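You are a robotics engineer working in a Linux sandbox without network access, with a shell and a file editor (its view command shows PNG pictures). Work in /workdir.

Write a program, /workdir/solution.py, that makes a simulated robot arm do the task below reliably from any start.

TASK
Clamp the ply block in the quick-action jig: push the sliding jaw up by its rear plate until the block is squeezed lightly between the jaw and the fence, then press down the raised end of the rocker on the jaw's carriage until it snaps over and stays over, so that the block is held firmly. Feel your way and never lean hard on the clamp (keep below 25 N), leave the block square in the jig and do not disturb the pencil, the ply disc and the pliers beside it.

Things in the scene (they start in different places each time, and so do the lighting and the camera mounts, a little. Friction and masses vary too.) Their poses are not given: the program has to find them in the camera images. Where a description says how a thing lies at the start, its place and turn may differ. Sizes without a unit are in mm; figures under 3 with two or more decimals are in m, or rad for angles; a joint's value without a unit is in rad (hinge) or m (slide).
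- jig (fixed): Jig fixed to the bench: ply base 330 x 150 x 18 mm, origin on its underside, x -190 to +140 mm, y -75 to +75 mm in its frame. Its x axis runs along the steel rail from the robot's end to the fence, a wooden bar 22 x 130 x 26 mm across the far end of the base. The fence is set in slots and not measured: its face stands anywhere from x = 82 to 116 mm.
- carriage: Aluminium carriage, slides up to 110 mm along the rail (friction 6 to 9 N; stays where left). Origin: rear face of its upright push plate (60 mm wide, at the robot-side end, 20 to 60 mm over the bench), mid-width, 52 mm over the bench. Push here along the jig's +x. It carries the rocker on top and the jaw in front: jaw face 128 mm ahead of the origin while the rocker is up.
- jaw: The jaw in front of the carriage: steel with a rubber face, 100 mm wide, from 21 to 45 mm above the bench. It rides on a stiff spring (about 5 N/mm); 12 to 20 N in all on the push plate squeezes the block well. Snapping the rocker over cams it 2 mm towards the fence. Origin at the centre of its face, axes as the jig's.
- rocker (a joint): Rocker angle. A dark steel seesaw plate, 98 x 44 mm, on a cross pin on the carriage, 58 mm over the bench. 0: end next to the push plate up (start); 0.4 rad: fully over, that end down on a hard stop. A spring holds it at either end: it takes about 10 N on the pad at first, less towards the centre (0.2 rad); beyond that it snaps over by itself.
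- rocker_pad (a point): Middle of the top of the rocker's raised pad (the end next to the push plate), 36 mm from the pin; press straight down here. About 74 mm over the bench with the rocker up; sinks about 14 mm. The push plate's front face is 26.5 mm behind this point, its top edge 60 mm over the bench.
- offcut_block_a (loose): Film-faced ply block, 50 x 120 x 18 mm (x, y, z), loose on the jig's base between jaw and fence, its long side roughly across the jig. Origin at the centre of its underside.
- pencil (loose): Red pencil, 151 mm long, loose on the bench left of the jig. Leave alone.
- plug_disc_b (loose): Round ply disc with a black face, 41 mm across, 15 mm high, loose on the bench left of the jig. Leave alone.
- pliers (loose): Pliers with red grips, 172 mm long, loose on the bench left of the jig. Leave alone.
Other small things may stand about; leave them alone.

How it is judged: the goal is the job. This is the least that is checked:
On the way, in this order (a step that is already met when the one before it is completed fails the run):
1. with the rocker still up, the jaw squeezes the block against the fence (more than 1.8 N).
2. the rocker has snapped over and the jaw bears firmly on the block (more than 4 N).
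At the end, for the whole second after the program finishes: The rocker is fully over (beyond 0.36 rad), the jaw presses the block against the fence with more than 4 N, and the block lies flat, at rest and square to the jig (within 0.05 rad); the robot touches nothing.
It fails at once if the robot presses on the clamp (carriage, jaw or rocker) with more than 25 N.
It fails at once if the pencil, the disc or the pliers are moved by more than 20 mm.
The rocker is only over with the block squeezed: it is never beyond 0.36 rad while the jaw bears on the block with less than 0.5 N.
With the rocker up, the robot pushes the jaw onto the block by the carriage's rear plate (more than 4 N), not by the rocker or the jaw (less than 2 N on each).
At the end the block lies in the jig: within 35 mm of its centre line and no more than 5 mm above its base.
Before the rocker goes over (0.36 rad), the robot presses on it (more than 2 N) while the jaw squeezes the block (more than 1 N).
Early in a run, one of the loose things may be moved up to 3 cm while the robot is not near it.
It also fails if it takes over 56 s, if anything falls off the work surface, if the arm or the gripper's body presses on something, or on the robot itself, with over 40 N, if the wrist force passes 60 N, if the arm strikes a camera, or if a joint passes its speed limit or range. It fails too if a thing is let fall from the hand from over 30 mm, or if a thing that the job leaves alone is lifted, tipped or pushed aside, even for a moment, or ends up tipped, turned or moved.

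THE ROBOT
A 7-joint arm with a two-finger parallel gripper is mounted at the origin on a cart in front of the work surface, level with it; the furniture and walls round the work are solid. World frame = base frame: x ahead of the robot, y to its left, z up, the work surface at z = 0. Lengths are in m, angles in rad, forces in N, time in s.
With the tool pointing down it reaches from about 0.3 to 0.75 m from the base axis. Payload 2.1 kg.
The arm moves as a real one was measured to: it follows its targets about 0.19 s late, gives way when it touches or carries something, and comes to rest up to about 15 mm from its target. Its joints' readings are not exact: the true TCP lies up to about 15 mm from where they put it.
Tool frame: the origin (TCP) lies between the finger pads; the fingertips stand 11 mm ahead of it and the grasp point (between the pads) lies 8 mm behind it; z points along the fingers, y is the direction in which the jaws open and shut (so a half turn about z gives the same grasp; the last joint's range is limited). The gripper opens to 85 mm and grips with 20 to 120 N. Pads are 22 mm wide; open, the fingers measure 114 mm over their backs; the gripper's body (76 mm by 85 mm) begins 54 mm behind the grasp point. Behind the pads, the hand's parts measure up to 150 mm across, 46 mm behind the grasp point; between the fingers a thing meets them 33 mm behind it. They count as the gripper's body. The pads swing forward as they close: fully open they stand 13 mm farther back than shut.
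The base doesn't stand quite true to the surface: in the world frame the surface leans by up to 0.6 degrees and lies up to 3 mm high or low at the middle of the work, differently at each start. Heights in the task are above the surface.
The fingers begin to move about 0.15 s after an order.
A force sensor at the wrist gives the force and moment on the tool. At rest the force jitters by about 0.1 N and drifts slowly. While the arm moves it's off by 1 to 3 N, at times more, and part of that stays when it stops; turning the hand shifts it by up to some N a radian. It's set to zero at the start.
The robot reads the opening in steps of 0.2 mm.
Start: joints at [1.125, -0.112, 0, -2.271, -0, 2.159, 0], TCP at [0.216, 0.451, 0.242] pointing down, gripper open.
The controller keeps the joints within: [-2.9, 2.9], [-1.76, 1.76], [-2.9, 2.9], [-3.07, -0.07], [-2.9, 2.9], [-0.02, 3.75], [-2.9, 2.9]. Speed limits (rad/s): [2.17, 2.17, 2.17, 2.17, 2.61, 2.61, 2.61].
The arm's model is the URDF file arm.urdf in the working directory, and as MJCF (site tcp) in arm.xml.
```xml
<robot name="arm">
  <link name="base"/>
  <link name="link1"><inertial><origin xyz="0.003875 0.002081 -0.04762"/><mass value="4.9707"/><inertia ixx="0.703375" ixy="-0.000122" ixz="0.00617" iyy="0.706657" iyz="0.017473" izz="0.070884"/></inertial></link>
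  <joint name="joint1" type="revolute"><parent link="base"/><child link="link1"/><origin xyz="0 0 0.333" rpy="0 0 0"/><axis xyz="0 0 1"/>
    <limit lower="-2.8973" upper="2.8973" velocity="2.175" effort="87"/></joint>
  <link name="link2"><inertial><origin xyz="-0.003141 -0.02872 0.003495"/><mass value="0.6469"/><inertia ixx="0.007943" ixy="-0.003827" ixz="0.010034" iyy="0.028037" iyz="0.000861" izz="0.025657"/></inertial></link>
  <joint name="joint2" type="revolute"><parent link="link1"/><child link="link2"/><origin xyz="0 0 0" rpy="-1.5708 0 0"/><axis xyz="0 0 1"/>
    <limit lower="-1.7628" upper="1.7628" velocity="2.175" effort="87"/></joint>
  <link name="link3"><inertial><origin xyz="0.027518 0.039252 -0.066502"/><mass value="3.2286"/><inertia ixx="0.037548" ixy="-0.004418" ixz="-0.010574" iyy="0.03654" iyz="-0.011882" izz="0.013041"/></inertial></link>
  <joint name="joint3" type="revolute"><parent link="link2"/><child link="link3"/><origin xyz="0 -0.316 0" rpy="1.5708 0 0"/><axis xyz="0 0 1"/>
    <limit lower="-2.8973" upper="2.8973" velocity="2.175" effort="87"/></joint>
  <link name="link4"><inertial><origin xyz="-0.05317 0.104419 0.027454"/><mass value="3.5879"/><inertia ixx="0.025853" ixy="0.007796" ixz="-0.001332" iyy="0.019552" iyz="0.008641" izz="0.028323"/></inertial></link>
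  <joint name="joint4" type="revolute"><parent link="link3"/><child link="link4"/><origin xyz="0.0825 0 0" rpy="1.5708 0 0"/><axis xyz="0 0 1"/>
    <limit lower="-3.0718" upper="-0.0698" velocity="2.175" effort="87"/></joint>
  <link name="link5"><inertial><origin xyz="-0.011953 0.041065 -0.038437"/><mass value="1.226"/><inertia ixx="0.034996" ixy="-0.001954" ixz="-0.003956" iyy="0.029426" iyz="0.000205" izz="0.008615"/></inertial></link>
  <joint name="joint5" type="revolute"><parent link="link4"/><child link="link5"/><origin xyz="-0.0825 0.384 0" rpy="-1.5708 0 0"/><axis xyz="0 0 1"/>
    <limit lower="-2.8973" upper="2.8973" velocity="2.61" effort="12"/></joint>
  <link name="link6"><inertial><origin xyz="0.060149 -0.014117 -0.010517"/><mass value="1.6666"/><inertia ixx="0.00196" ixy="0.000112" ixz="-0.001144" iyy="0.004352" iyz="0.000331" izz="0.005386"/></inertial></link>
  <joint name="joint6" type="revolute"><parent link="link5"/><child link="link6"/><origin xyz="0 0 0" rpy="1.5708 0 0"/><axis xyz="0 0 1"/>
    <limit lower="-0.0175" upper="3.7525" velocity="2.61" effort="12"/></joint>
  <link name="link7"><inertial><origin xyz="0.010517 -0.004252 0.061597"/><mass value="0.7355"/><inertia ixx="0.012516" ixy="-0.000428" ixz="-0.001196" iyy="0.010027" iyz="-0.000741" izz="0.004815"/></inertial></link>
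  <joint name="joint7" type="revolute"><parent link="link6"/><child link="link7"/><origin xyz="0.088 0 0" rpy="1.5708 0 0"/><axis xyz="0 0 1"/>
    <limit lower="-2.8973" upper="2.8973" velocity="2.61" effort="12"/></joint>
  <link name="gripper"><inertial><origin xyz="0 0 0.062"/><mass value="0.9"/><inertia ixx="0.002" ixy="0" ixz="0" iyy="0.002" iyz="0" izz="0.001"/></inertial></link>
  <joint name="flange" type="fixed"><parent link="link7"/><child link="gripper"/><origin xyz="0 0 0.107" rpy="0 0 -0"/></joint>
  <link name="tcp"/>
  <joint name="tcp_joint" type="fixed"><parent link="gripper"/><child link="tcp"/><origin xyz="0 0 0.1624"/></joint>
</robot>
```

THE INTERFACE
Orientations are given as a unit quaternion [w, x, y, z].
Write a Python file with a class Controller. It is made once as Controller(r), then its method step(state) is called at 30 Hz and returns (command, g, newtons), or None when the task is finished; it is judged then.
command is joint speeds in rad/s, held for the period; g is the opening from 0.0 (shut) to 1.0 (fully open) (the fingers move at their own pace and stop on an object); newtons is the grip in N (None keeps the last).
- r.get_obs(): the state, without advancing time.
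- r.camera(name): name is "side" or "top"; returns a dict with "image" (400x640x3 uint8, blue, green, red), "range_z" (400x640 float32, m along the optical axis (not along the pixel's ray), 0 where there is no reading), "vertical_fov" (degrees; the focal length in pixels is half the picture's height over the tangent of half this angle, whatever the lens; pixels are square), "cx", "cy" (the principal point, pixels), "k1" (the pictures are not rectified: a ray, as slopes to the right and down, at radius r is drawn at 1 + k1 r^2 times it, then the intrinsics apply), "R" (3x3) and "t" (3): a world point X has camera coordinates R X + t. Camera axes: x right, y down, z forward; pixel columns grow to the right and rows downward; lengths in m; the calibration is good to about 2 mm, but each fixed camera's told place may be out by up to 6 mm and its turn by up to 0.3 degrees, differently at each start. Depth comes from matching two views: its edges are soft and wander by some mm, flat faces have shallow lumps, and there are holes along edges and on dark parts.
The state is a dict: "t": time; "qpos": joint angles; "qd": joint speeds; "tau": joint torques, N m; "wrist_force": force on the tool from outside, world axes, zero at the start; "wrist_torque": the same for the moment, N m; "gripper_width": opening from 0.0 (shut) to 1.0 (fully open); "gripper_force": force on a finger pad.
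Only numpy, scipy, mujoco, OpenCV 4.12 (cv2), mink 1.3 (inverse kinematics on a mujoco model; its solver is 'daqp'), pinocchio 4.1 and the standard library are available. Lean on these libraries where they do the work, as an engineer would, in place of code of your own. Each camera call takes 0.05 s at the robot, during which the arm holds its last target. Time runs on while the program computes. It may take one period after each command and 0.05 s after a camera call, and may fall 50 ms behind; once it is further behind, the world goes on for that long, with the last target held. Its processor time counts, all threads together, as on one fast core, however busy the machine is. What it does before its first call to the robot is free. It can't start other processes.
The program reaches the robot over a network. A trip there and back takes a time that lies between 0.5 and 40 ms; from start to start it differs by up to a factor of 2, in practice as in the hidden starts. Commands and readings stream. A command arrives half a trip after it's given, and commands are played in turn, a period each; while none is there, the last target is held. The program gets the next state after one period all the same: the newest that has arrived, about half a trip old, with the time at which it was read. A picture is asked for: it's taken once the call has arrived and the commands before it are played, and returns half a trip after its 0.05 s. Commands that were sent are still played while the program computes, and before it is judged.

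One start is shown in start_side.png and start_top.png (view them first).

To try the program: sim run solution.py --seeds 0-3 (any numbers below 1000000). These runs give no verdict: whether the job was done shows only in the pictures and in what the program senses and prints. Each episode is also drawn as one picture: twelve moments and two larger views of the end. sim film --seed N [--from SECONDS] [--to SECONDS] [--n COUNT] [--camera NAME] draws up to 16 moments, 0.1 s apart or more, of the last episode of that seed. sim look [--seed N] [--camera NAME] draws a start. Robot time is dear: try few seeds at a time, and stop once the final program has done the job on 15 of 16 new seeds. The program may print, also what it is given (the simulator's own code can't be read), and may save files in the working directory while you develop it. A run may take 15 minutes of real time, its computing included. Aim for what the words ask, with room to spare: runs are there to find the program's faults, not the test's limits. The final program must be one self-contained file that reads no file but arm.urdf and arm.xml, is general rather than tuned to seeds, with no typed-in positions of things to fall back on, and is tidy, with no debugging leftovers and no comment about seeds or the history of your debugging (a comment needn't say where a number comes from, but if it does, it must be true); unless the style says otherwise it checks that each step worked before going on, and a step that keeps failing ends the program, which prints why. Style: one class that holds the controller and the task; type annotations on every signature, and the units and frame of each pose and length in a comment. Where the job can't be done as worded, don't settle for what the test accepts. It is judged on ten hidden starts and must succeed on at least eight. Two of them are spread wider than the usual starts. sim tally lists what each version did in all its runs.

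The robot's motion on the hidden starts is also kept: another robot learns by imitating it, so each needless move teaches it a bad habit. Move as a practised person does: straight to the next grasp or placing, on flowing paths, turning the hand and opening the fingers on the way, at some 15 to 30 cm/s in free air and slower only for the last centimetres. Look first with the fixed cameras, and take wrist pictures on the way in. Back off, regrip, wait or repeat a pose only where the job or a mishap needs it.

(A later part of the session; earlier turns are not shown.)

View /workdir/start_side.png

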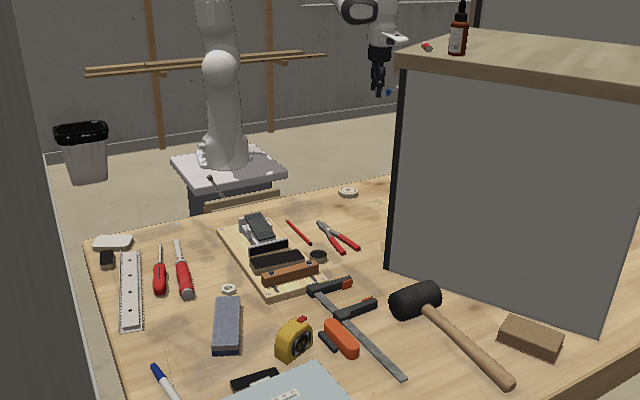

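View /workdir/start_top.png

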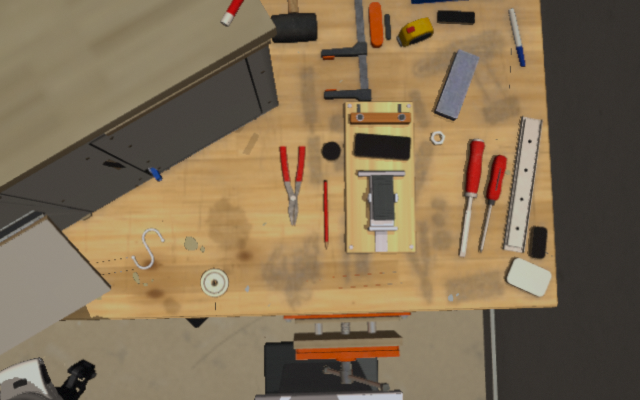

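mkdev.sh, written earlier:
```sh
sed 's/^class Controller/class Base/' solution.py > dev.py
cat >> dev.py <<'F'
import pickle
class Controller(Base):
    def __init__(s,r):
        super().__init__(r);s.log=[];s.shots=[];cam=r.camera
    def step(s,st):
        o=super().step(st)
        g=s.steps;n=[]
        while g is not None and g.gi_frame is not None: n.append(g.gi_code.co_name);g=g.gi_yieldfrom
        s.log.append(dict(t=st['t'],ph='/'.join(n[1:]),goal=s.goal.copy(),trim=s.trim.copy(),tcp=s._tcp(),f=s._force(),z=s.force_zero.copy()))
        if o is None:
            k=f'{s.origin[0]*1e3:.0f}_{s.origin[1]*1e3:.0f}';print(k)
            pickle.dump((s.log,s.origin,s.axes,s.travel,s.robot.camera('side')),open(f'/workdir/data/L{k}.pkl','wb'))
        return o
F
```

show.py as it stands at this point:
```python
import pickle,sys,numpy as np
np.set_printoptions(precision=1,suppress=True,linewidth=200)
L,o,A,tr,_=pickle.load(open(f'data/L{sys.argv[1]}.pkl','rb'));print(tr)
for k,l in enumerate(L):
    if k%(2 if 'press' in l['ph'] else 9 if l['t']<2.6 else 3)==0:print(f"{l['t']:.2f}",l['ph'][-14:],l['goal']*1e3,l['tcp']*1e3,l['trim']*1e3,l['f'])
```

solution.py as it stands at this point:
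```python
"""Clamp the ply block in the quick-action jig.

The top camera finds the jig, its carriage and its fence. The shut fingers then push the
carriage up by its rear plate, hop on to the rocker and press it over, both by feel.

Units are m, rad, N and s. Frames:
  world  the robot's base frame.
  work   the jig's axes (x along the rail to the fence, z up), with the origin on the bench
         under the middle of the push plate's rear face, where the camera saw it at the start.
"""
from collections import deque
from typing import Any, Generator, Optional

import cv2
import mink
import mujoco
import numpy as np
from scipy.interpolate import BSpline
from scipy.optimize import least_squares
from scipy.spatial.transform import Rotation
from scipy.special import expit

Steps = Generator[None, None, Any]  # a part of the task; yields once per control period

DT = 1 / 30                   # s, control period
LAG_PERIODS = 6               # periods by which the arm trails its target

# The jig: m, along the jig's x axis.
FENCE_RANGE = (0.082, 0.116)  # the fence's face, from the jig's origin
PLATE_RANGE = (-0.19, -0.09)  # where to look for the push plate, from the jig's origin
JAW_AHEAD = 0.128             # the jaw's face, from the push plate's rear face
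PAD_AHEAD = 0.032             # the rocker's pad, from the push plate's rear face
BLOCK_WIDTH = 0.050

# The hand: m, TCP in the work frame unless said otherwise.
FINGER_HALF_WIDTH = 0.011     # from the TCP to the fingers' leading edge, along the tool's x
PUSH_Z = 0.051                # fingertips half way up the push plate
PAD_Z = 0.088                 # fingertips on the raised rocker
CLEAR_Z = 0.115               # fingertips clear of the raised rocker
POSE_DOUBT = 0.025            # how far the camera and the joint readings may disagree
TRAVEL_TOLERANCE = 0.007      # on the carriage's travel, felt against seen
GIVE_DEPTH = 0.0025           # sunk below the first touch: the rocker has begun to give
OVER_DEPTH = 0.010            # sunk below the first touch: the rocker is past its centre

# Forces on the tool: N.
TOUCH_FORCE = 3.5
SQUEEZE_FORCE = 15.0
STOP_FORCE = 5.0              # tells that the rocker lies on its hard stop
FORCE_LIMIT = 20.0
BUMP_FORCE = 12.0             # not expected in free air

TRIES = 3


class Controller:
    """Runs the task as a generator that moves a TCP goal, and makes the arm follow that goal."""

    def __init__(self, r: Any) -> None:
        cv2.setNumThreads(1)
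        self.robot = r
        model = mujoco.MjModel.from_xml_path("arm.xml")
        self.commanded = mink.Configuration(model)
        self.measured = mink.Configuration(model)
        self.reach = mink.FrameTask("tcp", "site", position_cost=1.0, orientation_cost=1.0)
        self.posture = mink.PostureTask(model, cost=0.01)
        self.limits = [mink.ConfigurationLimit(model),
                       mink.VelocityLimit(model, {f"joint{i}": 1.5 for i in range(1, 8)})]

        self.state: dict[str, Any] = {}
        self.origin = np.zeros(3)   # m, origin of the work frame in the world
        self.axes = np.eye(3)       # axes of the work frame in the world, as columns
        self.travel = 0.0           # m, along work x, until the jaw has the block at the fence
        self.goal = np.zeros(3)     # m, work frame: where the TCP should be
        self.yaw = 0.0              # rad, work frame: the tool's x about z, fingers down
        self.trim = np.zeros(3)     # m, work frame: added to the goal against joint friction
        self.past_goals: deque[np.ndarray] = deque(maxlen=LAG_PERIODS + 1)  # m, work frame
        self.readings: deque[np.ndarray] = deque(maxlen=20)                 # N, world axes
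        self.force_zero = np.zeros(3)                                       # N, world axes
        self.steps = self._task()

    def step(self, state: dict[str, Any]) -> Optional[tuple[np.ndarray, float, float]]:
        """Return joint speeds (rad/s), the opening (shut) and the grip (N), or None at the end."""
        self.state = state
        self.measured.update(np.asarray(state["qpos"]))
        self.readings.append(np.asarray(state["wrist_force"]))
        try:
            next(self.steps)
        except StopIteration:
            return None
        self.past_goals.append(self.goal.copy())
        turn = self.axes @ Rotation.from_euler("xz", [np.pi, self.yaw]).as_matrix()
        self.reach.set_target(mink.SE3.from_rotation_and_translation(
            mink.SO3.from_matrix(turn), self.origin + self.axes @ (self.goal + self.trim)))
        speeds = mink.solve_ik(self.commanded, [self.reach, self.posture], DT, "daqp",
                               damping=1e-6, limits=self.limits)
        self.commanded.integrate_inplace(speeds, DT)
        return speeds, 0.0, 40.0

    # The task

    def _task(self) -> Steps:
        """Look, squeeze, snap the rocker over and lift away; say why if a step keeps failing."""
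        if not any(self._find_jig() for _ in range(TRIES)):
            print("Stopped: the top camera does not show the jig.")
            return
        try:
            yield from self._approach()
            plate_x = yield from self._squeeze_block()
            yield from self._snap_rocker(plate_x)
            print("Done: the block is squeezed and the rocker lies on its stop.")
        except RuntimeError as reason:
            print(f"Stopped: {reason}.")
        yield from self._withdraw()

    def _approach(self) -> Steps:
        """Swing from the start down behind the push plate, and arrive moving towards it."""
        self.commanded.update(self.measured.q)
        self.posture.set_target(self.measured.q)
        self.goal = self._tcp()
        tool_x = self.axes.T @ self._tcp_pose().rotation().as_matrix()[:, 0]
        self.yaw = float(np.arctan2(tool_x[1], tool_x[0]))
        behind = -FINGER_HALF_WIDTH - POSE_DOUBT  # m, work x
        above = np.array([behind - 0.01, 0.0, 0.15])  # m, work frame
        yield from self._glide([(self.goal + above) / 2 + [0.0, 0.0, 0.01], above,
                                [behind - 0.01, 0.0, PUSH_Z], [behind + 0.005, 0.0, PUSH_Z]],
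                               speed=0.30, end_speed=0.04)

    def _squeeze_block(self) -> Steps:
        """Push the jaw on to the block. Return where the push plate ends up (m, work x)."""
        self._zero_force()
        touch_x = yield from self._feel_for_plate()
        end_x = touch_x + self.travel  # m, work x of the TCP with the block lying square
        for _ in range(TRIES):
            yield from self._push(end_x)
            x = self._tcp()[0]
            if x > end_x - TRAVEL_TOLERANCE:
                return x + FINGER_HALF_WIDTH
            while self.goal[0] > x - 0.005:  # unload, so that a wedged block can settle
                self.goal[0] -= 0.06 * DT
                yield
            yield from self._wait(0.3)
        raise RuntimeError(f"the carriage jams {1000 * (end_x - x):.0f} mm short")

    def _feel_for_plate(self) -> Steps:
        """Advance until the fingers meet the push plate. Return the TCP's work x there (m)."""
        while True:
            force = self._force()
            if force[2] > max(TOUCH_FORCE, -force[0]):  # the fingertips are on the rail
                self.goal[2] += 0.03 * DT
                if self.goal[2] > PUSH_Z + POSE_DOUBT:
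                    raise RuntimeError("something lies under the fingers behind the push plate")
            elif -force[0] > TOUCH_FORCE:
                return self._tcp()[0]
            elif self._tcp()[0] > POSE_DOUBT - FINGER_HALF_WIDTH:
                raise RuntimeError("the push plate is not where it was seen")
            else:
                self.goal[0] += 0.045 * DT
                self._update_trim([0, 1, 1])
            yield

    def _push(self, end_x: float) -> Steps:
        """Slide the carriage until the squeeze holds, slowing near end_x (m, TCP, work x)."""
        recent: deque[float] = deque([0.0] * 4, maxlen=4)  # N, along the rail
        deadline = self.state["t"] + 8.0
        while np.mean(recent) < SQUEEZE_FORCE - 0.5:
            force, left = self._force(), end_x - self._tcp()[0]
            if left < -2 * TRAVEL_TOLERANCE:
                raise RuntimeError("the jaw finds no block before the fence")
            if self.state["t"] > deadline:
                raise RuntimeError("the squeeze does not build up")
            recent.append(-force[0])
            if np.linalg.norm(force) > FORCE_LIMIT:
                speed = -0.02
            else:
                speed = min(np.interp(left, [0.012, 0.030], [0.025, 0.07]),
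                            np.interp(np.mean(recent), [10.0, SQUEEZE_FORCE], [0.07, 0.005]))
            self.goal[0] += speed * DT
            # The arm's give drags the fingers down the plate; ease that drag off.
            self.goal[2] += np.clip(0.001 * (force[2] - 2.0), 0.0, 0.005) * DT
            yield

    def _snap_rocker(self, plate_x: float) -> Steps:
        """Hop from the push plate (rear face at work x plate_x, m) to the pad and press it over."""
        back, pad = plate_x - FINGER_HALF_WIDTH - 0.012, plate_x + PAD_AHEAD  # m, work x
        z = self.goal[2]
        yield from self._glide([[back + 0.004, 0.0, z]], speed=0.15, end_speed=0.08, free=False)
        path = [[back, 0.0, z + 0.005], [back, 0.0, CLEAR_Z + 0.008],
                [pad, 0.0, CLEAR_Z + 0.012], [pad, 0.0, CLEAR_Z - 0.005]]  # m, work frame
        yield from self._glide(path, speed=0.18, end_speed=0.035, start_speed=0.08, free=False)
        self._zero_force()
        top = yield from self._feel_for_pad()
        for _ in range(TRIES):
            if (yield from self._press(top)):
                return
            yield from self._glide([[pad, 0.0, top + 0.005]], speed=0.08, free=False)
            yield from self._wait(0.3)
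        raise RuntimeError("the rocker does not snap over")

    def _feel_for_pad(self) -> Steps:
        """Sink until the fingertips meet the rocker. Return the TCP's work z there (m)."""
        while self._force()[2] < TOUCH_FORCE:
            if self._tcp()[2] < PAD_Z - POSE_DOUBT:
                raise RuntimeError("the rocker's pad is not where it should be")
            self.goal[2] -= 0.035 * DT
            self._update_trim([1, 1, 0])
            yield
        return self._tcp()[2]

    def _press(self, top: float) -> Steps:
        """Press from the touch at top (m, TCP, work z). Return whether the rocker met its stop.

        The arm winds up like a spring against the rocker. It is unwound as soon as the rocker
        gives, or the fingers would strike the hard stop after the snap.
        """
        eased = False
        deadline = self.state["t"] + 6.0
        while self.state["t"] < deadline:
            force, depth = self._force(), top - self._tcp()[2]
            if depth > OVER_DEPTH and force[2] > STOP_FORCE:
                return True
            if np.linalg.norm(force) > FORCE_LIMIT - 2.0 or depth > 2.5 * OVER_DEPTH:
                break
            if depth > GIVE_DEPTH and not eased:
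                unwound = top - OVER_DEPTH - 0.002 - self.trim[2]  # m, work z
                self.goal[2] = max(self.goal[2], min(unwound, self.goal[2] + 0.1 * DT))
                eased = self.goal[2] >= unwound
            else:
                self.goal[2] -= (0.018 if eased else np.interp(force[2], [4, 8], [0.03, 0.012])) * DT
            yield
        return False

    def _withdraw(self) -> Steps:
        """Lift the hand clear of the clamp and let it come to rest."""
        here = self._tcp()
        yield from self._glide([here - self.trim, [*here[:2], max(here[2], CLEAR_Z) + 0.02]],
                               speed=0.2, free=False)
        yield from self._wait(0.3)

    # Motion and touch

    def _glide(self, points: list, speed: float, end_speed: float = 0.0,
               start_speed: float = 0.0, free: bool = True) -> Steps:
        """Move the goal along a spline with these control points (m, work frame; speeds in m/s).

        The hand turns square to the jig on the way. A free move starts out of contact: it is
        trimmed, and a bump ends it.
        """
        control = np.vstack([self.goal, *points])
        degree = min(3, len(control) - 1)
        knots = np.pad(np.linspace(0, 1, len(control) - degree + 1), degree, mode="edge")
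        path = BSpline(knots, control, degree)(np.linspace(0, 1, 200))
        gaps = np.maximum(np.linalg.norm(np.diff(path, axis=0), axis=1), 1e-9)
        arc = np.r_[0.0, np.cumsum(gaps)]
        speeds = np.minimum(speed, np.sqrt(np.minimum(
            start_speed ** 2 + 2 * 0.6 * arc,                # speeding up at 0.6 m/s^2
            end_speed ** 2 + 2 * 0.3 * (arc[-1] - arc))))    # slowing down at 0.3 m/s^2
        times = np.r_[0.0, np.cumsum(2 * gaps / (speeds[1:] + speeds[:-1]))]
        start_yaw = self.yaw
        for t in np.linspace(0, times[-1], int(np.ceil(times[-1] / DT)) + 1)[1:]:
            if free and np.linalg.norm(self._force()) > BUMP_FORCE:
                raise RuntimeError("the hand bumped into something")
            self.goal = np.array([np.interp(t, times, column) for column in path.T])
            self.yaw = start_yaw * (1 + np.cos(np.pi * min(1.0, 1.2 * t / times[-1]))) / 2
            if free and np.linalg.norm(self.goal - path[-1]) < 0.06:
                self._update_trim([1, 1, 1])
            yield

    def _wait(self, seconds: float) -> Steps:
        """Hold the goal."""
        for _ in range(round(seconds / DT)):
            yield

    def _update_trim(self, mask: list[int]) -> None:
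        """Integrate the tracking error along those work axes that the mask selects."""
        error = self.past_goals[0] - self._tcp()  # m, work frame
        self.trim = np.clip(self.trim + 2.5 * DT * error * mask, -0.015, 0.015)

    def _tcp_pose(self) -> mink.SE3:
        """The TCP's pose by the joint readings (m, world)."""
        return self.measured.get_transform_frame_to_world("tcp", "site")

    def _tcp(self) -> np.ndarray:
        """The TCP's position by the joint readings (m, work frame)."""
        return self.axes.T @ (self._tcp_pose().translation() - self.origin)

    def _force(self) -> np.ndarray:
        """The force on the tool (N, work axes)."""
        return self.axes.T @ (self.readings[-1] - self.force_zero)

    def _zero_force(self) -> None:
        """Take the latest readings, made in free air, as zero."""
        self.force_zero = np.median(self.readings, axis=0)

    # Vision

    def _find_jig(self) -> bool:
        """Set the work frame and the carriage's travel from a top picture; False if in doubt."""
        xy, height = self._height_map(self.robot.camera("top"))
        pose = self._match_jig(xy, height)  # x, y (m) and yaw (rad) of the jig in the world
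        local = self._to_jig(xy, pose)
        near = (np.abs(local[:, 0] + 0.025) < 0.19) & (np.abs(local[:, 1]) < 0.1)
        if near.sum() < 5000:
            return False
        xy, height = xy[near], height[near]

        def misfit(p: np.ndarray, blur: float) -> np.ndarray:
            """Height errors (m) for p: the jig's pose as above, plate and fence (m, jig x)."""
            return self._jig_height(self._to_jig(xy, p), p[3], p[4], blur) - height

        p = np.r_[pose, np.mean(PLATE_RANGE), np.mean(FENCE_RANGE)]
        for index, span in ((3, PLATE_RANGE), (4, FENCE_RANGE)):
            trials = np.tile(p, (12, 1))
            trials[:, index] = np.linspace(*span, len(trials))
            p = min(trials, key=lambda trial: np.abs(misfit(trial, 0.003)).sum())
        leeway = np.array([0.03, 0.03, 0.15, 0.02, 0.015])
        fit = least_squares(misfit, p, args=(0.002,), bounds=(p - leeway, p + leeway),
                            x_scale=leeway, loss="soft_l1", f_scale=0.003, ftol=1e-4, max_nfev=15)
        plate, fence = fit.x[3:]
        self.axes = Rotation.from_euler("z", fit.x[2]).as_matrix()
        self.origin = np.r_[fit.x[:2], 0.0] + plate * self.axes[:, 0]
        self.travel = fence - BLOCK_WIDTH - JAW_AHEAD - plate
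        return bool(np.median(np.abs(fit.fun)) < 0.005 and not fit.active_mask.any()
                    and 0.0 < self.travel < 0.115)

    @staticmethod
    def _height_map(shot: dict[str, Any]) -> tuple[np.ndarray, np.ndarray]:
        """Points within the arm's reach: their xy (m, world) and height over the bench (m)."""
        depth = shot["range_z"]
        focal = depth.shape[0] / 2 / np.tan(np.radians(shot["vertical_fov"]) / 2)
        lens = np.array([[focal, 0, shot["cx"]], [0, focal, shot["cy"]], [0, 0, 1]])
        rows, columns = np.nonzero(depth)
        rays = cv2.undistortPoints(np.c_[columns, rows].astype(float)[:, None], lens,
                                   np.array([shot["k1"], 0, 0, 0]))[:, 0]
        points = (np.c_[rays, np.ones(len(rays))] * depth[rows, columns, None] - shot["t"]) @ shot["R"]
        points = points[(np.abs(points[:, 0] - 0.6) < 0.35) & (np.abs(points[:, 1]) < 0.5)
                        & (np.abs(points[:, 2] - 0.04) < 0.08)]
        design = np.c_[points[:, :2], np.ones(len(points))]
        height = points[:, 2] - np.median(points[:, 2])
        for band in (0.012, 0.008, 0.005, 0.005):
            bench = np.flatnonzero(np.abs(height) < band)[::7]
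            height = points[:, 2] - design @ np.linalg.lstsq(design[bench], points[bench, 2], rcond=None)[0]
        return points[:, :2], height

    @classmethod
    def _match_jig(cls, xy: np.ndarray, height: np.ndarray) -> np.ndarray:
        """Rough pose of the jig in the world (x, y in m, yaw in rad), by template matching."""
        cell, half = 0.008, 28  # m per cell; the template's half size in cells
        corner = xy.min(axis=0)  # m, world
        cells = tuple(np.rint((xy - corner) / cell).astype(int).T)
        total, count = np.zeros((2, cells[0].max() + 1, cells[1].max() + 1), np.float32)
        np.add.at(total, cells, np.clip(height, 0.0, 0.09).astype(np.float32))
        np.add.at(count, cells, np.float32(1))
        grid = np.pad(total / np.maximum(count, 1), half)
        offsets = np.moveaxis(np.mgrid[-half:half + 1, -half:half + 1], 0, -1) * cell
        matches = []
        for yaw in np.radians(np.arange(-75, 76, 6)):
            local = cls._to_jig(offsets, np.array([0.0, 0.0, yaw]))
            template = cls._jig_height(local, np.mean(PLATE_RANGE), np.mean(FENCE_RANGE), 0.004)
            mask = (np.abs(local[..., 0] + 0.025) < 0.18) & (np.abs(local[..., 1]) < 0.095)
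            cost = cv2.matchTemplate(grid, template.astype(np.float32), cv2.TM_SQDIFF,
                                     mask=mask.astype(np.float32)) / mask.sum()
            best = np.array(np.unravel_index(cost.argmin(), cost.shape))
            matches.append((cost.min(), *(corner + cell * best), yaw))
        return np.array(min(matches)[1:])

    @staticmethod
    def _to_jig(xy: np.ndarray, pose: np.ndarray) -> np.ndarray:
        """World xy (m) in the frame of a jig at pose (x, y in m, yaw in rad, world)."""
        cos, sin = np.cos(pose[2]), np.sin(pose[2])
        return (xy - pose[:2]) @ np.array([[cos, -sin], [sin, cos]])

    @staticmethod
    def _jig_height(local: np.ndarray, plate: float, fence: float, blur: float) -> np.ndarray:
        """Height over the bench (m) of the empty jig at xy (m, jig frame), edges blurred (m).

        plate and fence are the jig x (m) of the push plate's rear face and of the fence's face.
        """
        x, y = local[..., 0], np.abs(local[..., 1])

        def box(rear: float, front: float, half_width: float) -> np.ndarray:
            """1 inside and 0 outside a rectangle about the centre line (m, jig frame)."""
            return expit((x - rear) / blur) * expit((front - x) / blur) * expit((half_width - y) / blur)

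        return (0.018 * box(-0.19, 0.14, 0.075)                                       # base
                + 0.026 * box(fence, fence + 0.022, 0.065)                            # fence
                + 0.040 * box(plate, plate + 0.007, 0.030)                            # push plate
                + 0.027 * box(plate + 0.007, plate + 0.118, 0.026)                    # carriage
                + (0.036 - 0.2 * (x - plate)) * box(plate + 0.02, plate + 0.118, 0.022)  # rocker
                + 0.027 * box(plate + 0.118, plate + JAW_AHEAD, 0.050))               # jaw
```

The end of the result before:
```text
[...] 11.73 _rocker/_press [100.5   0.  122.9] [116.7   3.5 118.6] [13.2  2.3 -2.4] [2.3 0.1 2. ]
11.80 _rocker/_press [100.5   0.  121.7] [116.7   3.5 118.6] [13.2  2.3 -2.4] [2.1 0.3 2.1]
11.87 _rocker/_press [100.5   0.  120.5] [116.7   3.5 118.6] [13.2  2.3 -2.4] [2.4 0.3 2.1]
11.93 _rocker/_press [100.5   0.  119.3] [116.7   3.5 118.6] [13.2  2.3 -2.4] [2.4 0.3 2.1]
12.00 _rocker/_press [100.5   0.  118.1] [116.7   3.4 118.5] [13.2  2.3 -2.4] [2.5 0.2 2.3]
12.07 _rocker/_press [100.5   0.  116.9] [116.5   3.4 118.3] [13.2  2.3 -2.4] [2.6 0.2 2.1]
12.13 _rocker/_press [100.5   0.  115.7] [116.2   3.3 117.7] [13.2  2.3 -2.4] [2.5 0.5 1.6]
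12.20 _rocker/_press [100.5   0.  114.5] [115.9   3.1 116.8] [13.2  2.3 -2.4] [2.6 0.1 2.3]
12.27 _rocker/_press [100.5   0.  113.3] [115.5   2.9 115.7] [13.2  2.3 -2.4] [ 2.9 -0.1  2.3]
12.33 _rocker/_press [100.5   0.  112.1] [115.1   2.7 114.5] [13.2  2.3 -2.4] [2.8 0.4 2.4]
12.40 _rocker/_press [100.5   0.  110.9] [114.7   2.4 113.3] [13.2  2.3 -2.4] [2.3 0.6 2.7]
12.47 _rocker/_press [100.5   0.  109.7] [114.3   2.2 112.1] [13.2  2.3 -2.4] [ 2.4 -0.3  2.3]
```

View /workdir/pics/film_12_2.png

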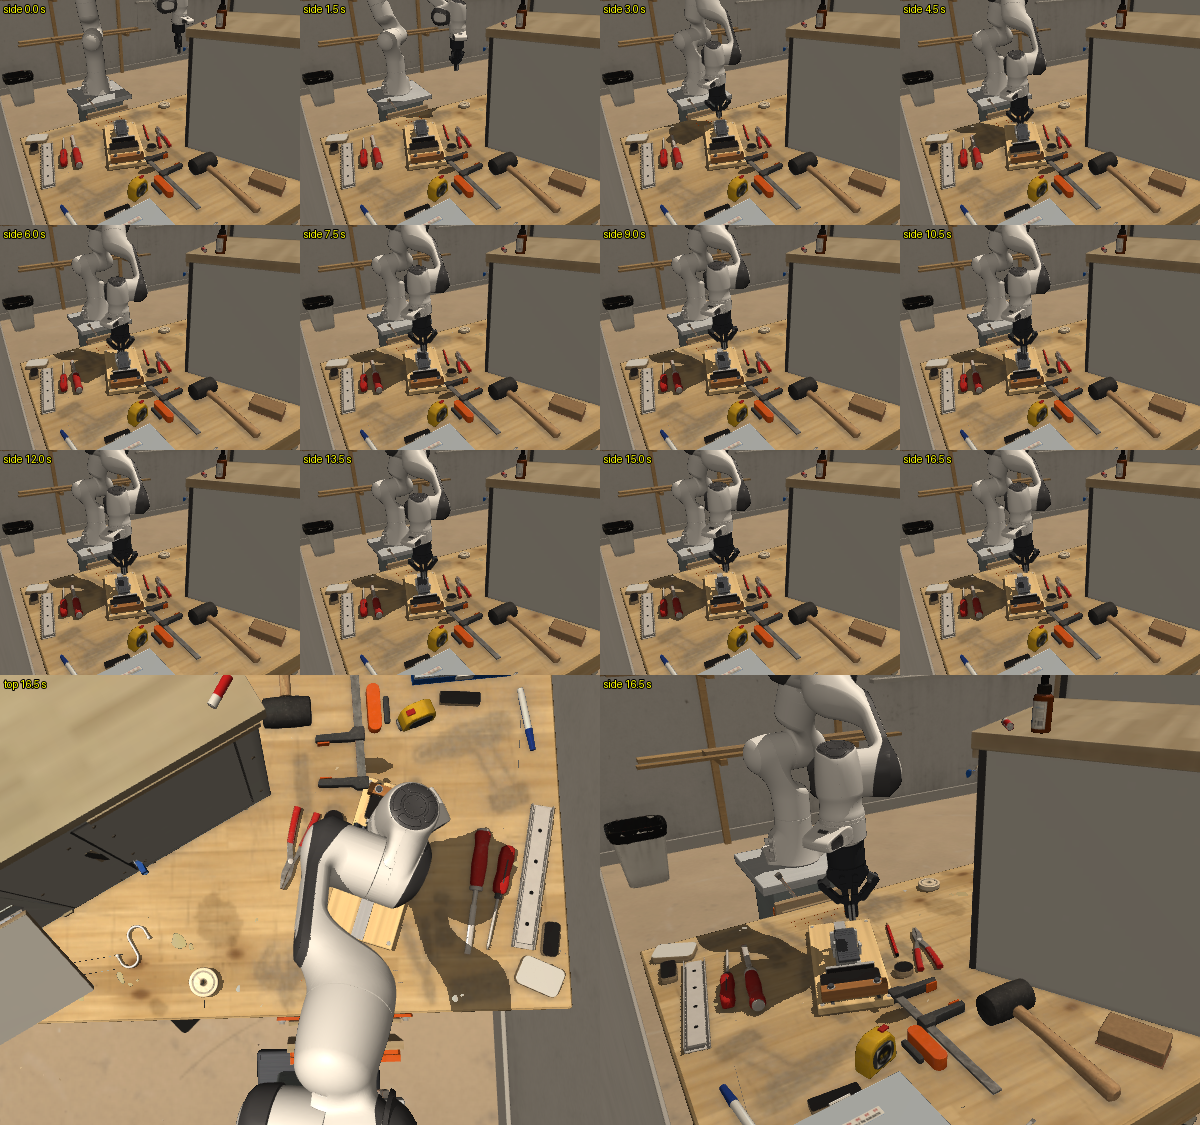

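```bash
cd /workdir; cat > idn.py <<'E'
import pickle,numpy as np
np.set_printoptions(precision=3,suppress=True,linewidth=200)
for i in(0,1):
    L,_,_=pickle.load(open(f'data/e{i}.pkl','rb'))
    qt=np.array([l['qt'] for l in L]);q=np.array([l['qpos'] for l in L]);qd=np.array([l['qd'] for l in L]);f=np.array([np.linalg.norm(l['wrist_force']) for l in L])
    qdd=np.gradient(qd,axis=0)*30
    for j in range(7):
      for dl in (2,):
        k=(f<3)&(abs(qd[:,j])>.01);k[:5]=0
        e=np.roll(qt[:,j],dl)-q[:,j];A=np.c_[qd[:,j],np.sign(qd[:,j]),qdd[:,j],np.ones(len(e))]
        w=np.linalg.lstsq(A[k],e[k],rcond=None)[0];print(i,j,w,(A[k]@w-e[k]).std().round(4),k.sum())
E
python3 idn.py
```

```text
0 0 [0.136 0.015 0.015 0.006] 0.0059 224
0 1 [ 0.214  0.018  0.022 -0.005] 0.0086 229
0 2 [ 0.128  0.013  0.01  -0.   ] 0.0046 220
0 3 [ 0.232  0.014  0.018 -0.002] 0.0105 170
0 4 [0.159 0.023 0.009 0.002] 0.002 152
0 5 [ 0.162  0.02   0.012 -0.002] 0.0074 158
0 6 [ 0.18   0.027  0.004 -0.001] 0.0049 127
1 0 [0.136 0.016 0.013 0.006] 0.005 235
1 1 [ 0.211  0.018  0.023 -0.005] 0.0083 233
1 2 [0.139 0.013 0.012 0.001] 0.0051 225
1 3 [ 0.236  0.013  0.019 -0.001] 0.0101 179
1 4 [0.159 0.021 0.011 0.003] 0.004 151
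1 5 [ 0.165  0.02   0.014 -0.003] 0.0063 173
1 6 [ 0.138  0.025  0.002 -0.003] 0.0078 119
```

```bash
cd /workdir; python3 - <<'E'
s=open('solution.py').read()
def rep(a,b):
    global s
    assert s.count(a)==1,a
    s=s.replace(a,b)
def between(a,b,n):
    global s
    i=s.index(a);j=s.index(b,i);s=s[:i]+n+s[j:]
rep("LAG_PERIODS = 6               # periods by which the arm trails its target\n","")
between("        self.trim = np.zeros","        self.steps =",'''        self.readings: deque[np.ndarray] = deque(maxlen=12)  # N, world axes
        self.force_zero = np.zeros(3)                        # N, world axes
''')
rep("        self.past_goals.append(self.goal.copy())\n","")
rep("(self.goal + self.trim)))","self.goal))")
rep("                self._update_trim([0, 1, 1])\n","")
rep("TOUCH_FORCE = 3.5\nSQUEEZE_FORCE = 15.0\nSTOP_FORCE = 5.0              # tells that the rocker lies on its hard stop\n",
"TOUCH_FORCE = 3.5             # less than the carriage's friction\nFIRM_FORCE = 4.5              # less than it takes to move the raised rocker\nSQUEEZE_FORCE = 15.0\n")
rep("STOP_FORCE","FIRM_FORCE")
rep("PUSH_Z = 0.051 ","PUSH_Z = 0.050 ")
rep('''        behind = -FINGER_HALF_WIDTH - POSE_DOUBT  # m, work x
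        above = np.array([behind - 0.01, 0.0, 0.15])  # m, work frame
        yield from self._glide([(self.goal + above) / 2 + [0.0, 0.0, 0.01], above,
                                [behind - 0.01, 0.0, PUSH_Z], [behind + 0.005, 0.0, PUSH_Z]],
                               speed=0.30, end_speed=0.04)
''','''        behind = -FINGER_HALF_WIDTH - POSE_DOUBT  # m, work x
        above = np.array([behind - 0.008, 0.0, 0.15])  # m, work frame
        path = [(self.goal + above) / 2, above,
                [behind - 0.008, 0.0, PUSH_Z], [behind + 0.004, 0.0, PUSH_Z]]  # m, work frame
        yield from self._glide(path, speed=0.28, end_speed=0.04, guarded=True)
''')
rep("        recent: deque[float] = deque([0.0] * 4, maxlen=4)  # N, along the rail\n","")
rep("while np.mean(recent) < SQUEEZE_FORCE - 0.5:","while -self._force()[0] < SQUEEZE_FORCE - 0.5:")
rep("            recent.append(-force[0])\n","")
between("            if np.linalg.norm(force) > FORCE_LIMIT:","            self.goal[0] += speed",'''            if np.linalg.norm(force) > FORCE_LIMIT:
                raise RuntimeError("the fingers are caught on the carriage")
            speed = min(np.interp(left, [0.012, 0.030], [0.025, 0.07]),
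                        np.interp(-force[0], [10.0, SQUEEZE_FORCE], [0.07, 0.008]))
''')
between("        back, pad = plate_x","    def _press(",'''        back, pad = plate_x - FINGER_HALF_WIDTH - 0.02, plate_x + PAD_AHEAD  # m, work x
        z = self.goal[2]
        hop = [[back, 0.0, z], [back, 0.0, z + 0.01], [back, 0.0, CLEAR_Z],
               [pad - 0.015, 0.0, CLEAR_Z + 0.012], [pad + 0.004, 0.0, CLEAR_Z + 0.006],
               [pad + 0.004, 0.0, CLEAR_Z - 0.005]]  # m, work frame
        yield from self._glide(hop, speed=0.16, end_speed=0.03)
        self._zero_force()
        top = yield from self._feel_for_pad(pad)
        for _ in range(TRIES):
            if (yield from self._press(top)):
                return
            yield from self._glide([[*self.goal[:2], top + 0.01]], speed=0.08)
            yield from self._wait(0.3)
            self._zero_force()
            yield from self._feel_for_pad(pad)
        raise RuntimeError("the rocker does not snap over")

    def _feel_for_pad(self, pad_x: float) -> Steps:
        """Sink on to the rocker at pad_x (m, work x). Return the TCP's work z at the touch (m)."""
        while self._force()[2] < FIRM_FORCE:
            tcp = self._tcp()
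            if tcp[2] < PAD_Z - POSE_DOUBT:
                raise RuntimeError("the rocker's pad is not where it should be")
            self.goal[2] -= 0.03 * DT
            # Joint friction leaves the hand some mm off its goal; steer that out on the way.
            self.goal[:2] += 2.0 * DT * np.clip([pad_x, 0.0] - tcp[:2], -0.005, 0.005)
            yield
        return self._tcp()[2]

''')
rep(" - self.trim[2]","")
rep("[here - self.trim, [*here[:2], max(here[2], CLEAR_Z) + 0.02]],\n                               speed=0.2, free=False)","[here, [*here[:2], max(here[2], CLEAR_Z) + 0.02]], speed=0.2)")
rep('''points: list, speed: float, end_speed: float = 0.0,
               start_speed: float = 0.0, free: bool = True) -> Steps:''','''points: list, speed: float, end_speed: float = 0.0,
               guarded: bool = False) -> Steps:''')
rep('''A free move starts out of contact: it is
        trimmed, and a bump ends it.''','A bump ends a guarded move.')
rep("start_speed ** 2 + 2 * 0.6 * arc,                #","2 * 0.6 * arc,                                   #")
rep("if free and np.linalg.norm(self._force())","if guarded and np.linalg.norm(self._force())")
rep('''            if free and np.linalg.norm(self.goal - path[-1]) < 0.06:
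                self._update_trim([1, 1, 1])
''','')
between("    def _update_trim","    def _tcp_pose","")
rep('''"""The force on the tool (N, work axes)."""
        return self.axes.T @ (self.readings[-1] - self.force_zero)''','''"""The force on the tool (N, work axes), with single spikes filtered out."""
        return self.axes.T @ (np.median(list(self.readings)[-3:], axis=0) - self.force_zero)''')
open('solution.py','w').write(s)
E
sed -i 's/trim=s.trim.copy(),//' mkdev.sh; sed -i "s/l\['trim'\]\*1e3,//" show.py; rm data/L*; sh mkdev.sh; sim run dev.py --seeds 2-3;  python3 show.py 524_-89 | awk '$1>2.2'
```

```text
seed 2: ran (11.87 s, 0.12 s of it while the program computed)
  peaks (forces smoothed over 0.04 s; joint_speed as a share of its limit): {'wrist_N': 16.79, 'joint_speed': 0.31}
  printed:
    Done: the block is squeezed and the rocker lies on its stop.
    524_-89
seed 3: ran (12.26 s, 0.12 s of it while the program computed)
  peaks (forces smoothed over 0.04 s; joint_speed as a share of its limit): {'wrist_N': 17.46, 'joint_speed': 0.34}
  printed:
    Done: the block is squeezed and the rocker lies on its stop.
    475_-143
seed 2 drawn, picture: /workdir/pics/film_14_2.png
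seed 3 drawn, picture: /workdir/pics/film_14_3.png
2 run
2.28 pproach/_glide [-97.   53.9 137.4] [-147.9   94.9  161.7] [-0.  -0.8 -0.3]
2.58 pproach/_glide [-58.   14.7  96.4] [-98.5  41.7 134.5] [ 0.  -0.9  1.1]
2.68 pproach/_glide [-50.4   7.8  82.6] [-85.3  28.7 122. ] [-0.1 -0.3 -0.1]
2.78 pproach/_glide [-44.8   3.4  70.2] [-74.3  18.6 108.4] [-0.1 -0.1 -1. ]
2.88 pproach/_glide [-40.5   1.1  60. ] [-65.3  10.7  94.4] [-1.2 -0.2 -0.5]
2.98 pproach/_glide [-36.5   0.1  52.7] [-58.1   4.6  81. ] [ 0.1 -0.9 -0.1]
3.08 pproach/_glide [-32.   0.  50.] [-52.6   0.9  69. ] [ 0.5 -1.  -0.1]
3.18 feel_for_plate [-27.5   0.   50. ] [-48.   -0.9  59.4] [ 0.4 -0.5  0.2]
3.28 feel_for_plate [-23.   0.  50.] [-43.4  -1.7  53.3] [ 0.  -0.4 -0.5]
3.38 feel_for_plate [-18.5   0.   50. ] [-37.8  -1.9  51.1] [ 0.4 -0.5  0.3]
3.48 feel_for_plate [-14.   0.  50.] [-31.8  -1.9  51. ] [-0.3 -0.   0.3]
3.58 feel_for_plate [-9.5  0.  50. ] [-26.   -2.   51.6] [0.3 0.4 0.7]
3.68 feel_for_plate [-5.  0. 50.] [-20.5  -2.1  52.1] [-0.1 -0.8  0.6]
3.78 feel_for_plate [-0.5  0.  50. ] [-15.6  -2.3  52.3] [-0.7  0.   0.8]
3.88 feel_for_plate [ 4.  0. 50.] [-11.1  -2.5  52.2] [-0.5  0.3  1. ]
3.98 ze_block/_push [ 9.3  0.  50.1] [-8.5 -2.4 51.9] [-4.9 -0.2  4.9]
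4.08 ze_block/_push [16.3  0.  50.3] [-8.5 -2.6 52. ] [-5.5 -0.9  4.2]
4.18 ze_block/_push [23.3  0.  50.6] [-8.  -2.7 52.1] [-7.7 -1.   4.3]
4.28 ze_block/_push [30.3  0.  50.7] [-5.5 -2.8 52.2] [-7.9 -0.5  3.6]
4.38 ze_block/_push [37.3  0.  50.9] [-0.8 -3.  52.3] [-8.5 -0.8  3.4]
4.48 ze_block/_push [44.3  0.  51. ] [ 5.  -3.2 52.4] [-9.2 -0.7  3.4]
4.58 ze_block/_push [51.3  0.  51.2] [11.5 -3.5 52.5] [-9.1 -0.9  3.7]
4.68 ze_block/_push [58.3  0.  51.4] [18.  -3.7 52.6] [-8.4 -1.5  4.3]
4.78 ze_block/_push [65.3  0.  51.6] [24.7 -3.9 52.7] [-8.4 -0.9  3.3]
4.88 ze_block/_push [71.9  0.  51.7] [31.5 -4.2 52.8] [-8.2 -0.5  3.2]
4.98 ze_block/_push [76.8  0.  51.8] [38.3 -4.4 52.9] [-8.7 -1.5  2.7]
5.08 ze_block/_push [80.1  0.  51.8] [45.1 -4.6 53. ] [-9.  -1.4  2.4]
5.18 ze_block/_push [82.6  0.  51.9] [51.1 -4.8 53.1] [-8.3 -1.8  2.8]
5.28 ze_block/_push [85.1  0.  52. ] [56.1 -5.  53.1] [-8.  -1.2  3.6]
5.38 ze_block/_push [87.6  0.  52.3] [57.2 -5.1 53.2] [-11.7  -1.6   5.3]
5.48 ze_block/_push [90.1  0.  52.6] [57.2 -5.1 53.3] [-12.8  -1.7   6. ]
5.58 ze_block/_push [92.6  0.  53. ] [57.3 -5.2 53.4] [-13.4  -2.    5.7]
5.68 ze_block/_push [94.5  0.  53.4] [57.5 -5.2 53.4] [-14.2  -2.1   6. ]
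5.78 _rocker/_glide [93.   0.  53.5] [57.8 -5.3 53.5] [-14.9  -2.4   6.3]
5.88 _rocker/_glide [86.9  0.  53.6] [57.9 -5.3 53.5] [-15.4  -2.4   6.6]
5.98 _rocker/_glide [74.3  0.  53.8] [57.8 -5.3 53.5] [-15.3  -2.1   6.5]
6.08 _rocker/_glide [58.5  0.  54.8] [57.6 -5.4 53.4] [-14.1  -2.    7.5]
6.18 _rocker/_glide [43.1  0.  58.2] [57.3 -5.2 53.2] [-8.7 -1.8  7.3]
6.28 _rocker/_glide [37.7  0.  71.8] [56.9 -5.  52.8] [-1.  -1.4  2. ]
6.38 _rocker/_glide [38.5  0.  87.5] [52.5 -3.8 52.3] [ 0.2  0.2 -0.2]
6.48 _rocker/_glide [ 42.4   0.  102.8] [47.2 -1.7 57.5] [-0.6  0.1 -0.7]
6.58 _rocker/_glide [ 52.4   0.  114.8] [48.2  0.5 70.4] [ 0.5 -0.1 -1. ]
6.68 _rocker/_glide [ 66.8   0.  121.2] [50.7  1.7 86.9] [-0.2 -0.8 -1.2]
6.78 _rocker/_glide [ 81.6   0.  123.5] [ 54.3   2.2 102.6] [0.4 1.1 0.1]
6.88 _rocker/_glide [ 93.8   0.  122.7] [ 62.2   2.7 115.1] [0.6 0.4 1.8]
6.98 _rocker/_glide [101.9   0.  118.4] [ 72.1   2.1 124. ] [ 0.1 -0.2  1.8]
7.08 _rocker/_glide [104.5   0.  112.6] [ 82.5   1.  128. ] [-0.   0.1  1.2]
7.18 /_feel_for_pad [105.   0. 109.] [ 91.4  -0.4 125.9] [1. 0. 0.]
7.28 /_feel_for_pad [106.    0.3 106. ] [ 96.4  -1.8 119. ] [-0.  -0.7 -0.3]
7.38 /_feel_for_pad [106.6   0.8 103. ] [ 98.   -2.5 111.4] [-1.1 -0.4 -1.8]
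7.48 /_feel_for_pad [107.    1.3 100. ] [ 98.7  -2.5 105.9] [-0.2 -0.6 -1.9]
7.58 /_feel_for_pad [107.3   1.7  97. ] [ 99.4  -2.1 102.5] [-0.  -0.3 -1.2]
7.68 /_feel_for_pad [107.5   2.1  94. ] [ 99.8  -1.7 100.2] [-0.2 -0.7 -1.4]
7.78 /_feel_for_pad [107.7   2.4  91. ] [99.8 -1.4 98.2] [-0.3 -0.2 -1.8]
7.88 /_feel_for_pad [107.9   2.6  88. ] [99.5 -1.1 95.8] [-0.7 -0.8 -1.2]
7.98 /_feel_for_pad [108.2   2.8  85. ] [99.1 -0.9 93.2] [-0.5 -0.6 -1.1]
8.05 _rocker/_press [108.3   2.9  83.3] [99.2 -0.7 92.2] [-2.2 -0.7  6. ]
8.12 _rocker/_press [108.3   2.9  81.7] [99.5 -0.7 92.5] [-3.3 -0.3  4.9]
8.18 _rocker/_press [108.3   2.9  80. ] [99.4 -0.8 92.4] [-2.9 -0.8  4.7]
8.25 _rocker/_press [108.3   2.9  78.5] [99.4 -0.8 92.2] [-4.  -0.9  6.4]
8.32 _rocker/_press [108.3   2.9  77.6] [99.4 -0.8 92.2] [-4.7 -0.8  7.9]
8.38 _rocker/_press [108.3   2.9  76.8] [99.4 -0.8 92. ] [-5.  -0.9  8.5]
8.45 _rocker/_press [108.3   2.9  76. ] [99.3 -0.8 91.9] [-4.7 -1.2  8.2]
8.52 _rocker/_press [108.3   2.9  75.2] [99.3 -0.8 91.7] [-4.4 -1.3  8. ]
8.58 _rocker/_press [108.3   2.9  74.4] [99.2 -0.8 91.6] [-4.6 -1.4  7.7]
8.65 _rocker/_press [108.3   2.9  73.4] [99.1 -0.8 91.3] [-4.6 -1.6  7.5]
8.72 _rocker/_press [108.3   2.9  72.5] [98.9 -0.8 90.7] [-4.4 -1.5  7.5]
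8.78 _rocker/_press [108.3   2.9  75.2] [98.5 -0.8 89.6] [-3.7 -1.3  6.1]
8.85 _rocker/_press [108.3   2.9  80.2] [98.  -0.8 88. ] [-3.5 -1.5  5.5]
8.92 _rocker/_press [108.3   2.9  79. ] [97.5 -0.8 85.8] [-3.7 -0.9  3.8]
8.98 _rocker/_press [108.3   2.9  77.8] [96.9 -0.7 84.1] [-3.4 -0.7  1.6]
9.05 _rocker/_press [108.3   2.9  76.6] [97.  -0.7 83.3] [-2.7 -0.5  0.5]
9.12 _rocker/_press [108.3   2.9  75.4] [98.2 -0.6 82.4] [-0.3 -0.2 -0.8]
9.18 _rocker/_press [108.3   2.9  74.2] [99.  -0.5 81. ] [ 0.  -0.3 -1.5]
9.25 _rocker/_press [108.3   2.9  73. ] [99.4 -0.5 79.4] [-0.  -0.3 -1.8]
9.32 _rocker/_press [108.3   2.9  71.8] [99.6 -0.4 78. ] [-0.2  0.1 -1.5]
9.38 ithdraw/_glide [107.4   2.5  72.7] [99.8 -0.4 78.2] [-6. -1.  5.]
9.48 ithdraw/_glide [104.5   1.4  78.4] [99.8 -0.4 78.2] [-6.4 -0.9  4.9]
9.58 ithdraw/_glide [102.    0.5  90.2] [99.8 -0.4 78.2] [-6.2 -1.   5. ]
9.68 ithdraw/_glide [100.6  -0.  104.5] [99.9 -0.4 78.5] [-5.6 -1.4  2.5]
9.78 ithdraw/_glide [100.1  -0.2 116.2] [101.   -0.7  81.1] [-0.3 -0.3 -2.4]
9.88 ithdraw/_glide [ 99.9  -0.3 125. ] [103.6  -1.5  89. ] [-0.3 -0.4 -2.8]
9.98 ithdraw/_glide [ 99.8  -0.3 131.1] [104.7  -1.3 100.6] [-0.5 -1.1 -1.9]
10.08 ithdraw/_glide [ 99.8  -0.3 134.4] [104.9  -0.3 112.5] [-0.6 -0.2 -0.3]
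10.18 withdraw/_wait [ 99.8  -0.3 135. ] [104.5   0.5 122.1] [-0.6 -1.1 -1.4]
10.28 withdraw/_wait [ 99.8  -0.3 135. ] [104.2   0.9 127.9] [-0.3 -0.5 -0.8]
10.38 withdraw/_wait [ 99.8  -0.3 135. ] [103.9   1.  129.9] [-0.5 -0.2 -1.2]
10.48  [ 99.8  -0.3 135. ] [103.6   1.  129.8] [-0.5 -0.3 -1.6]
```

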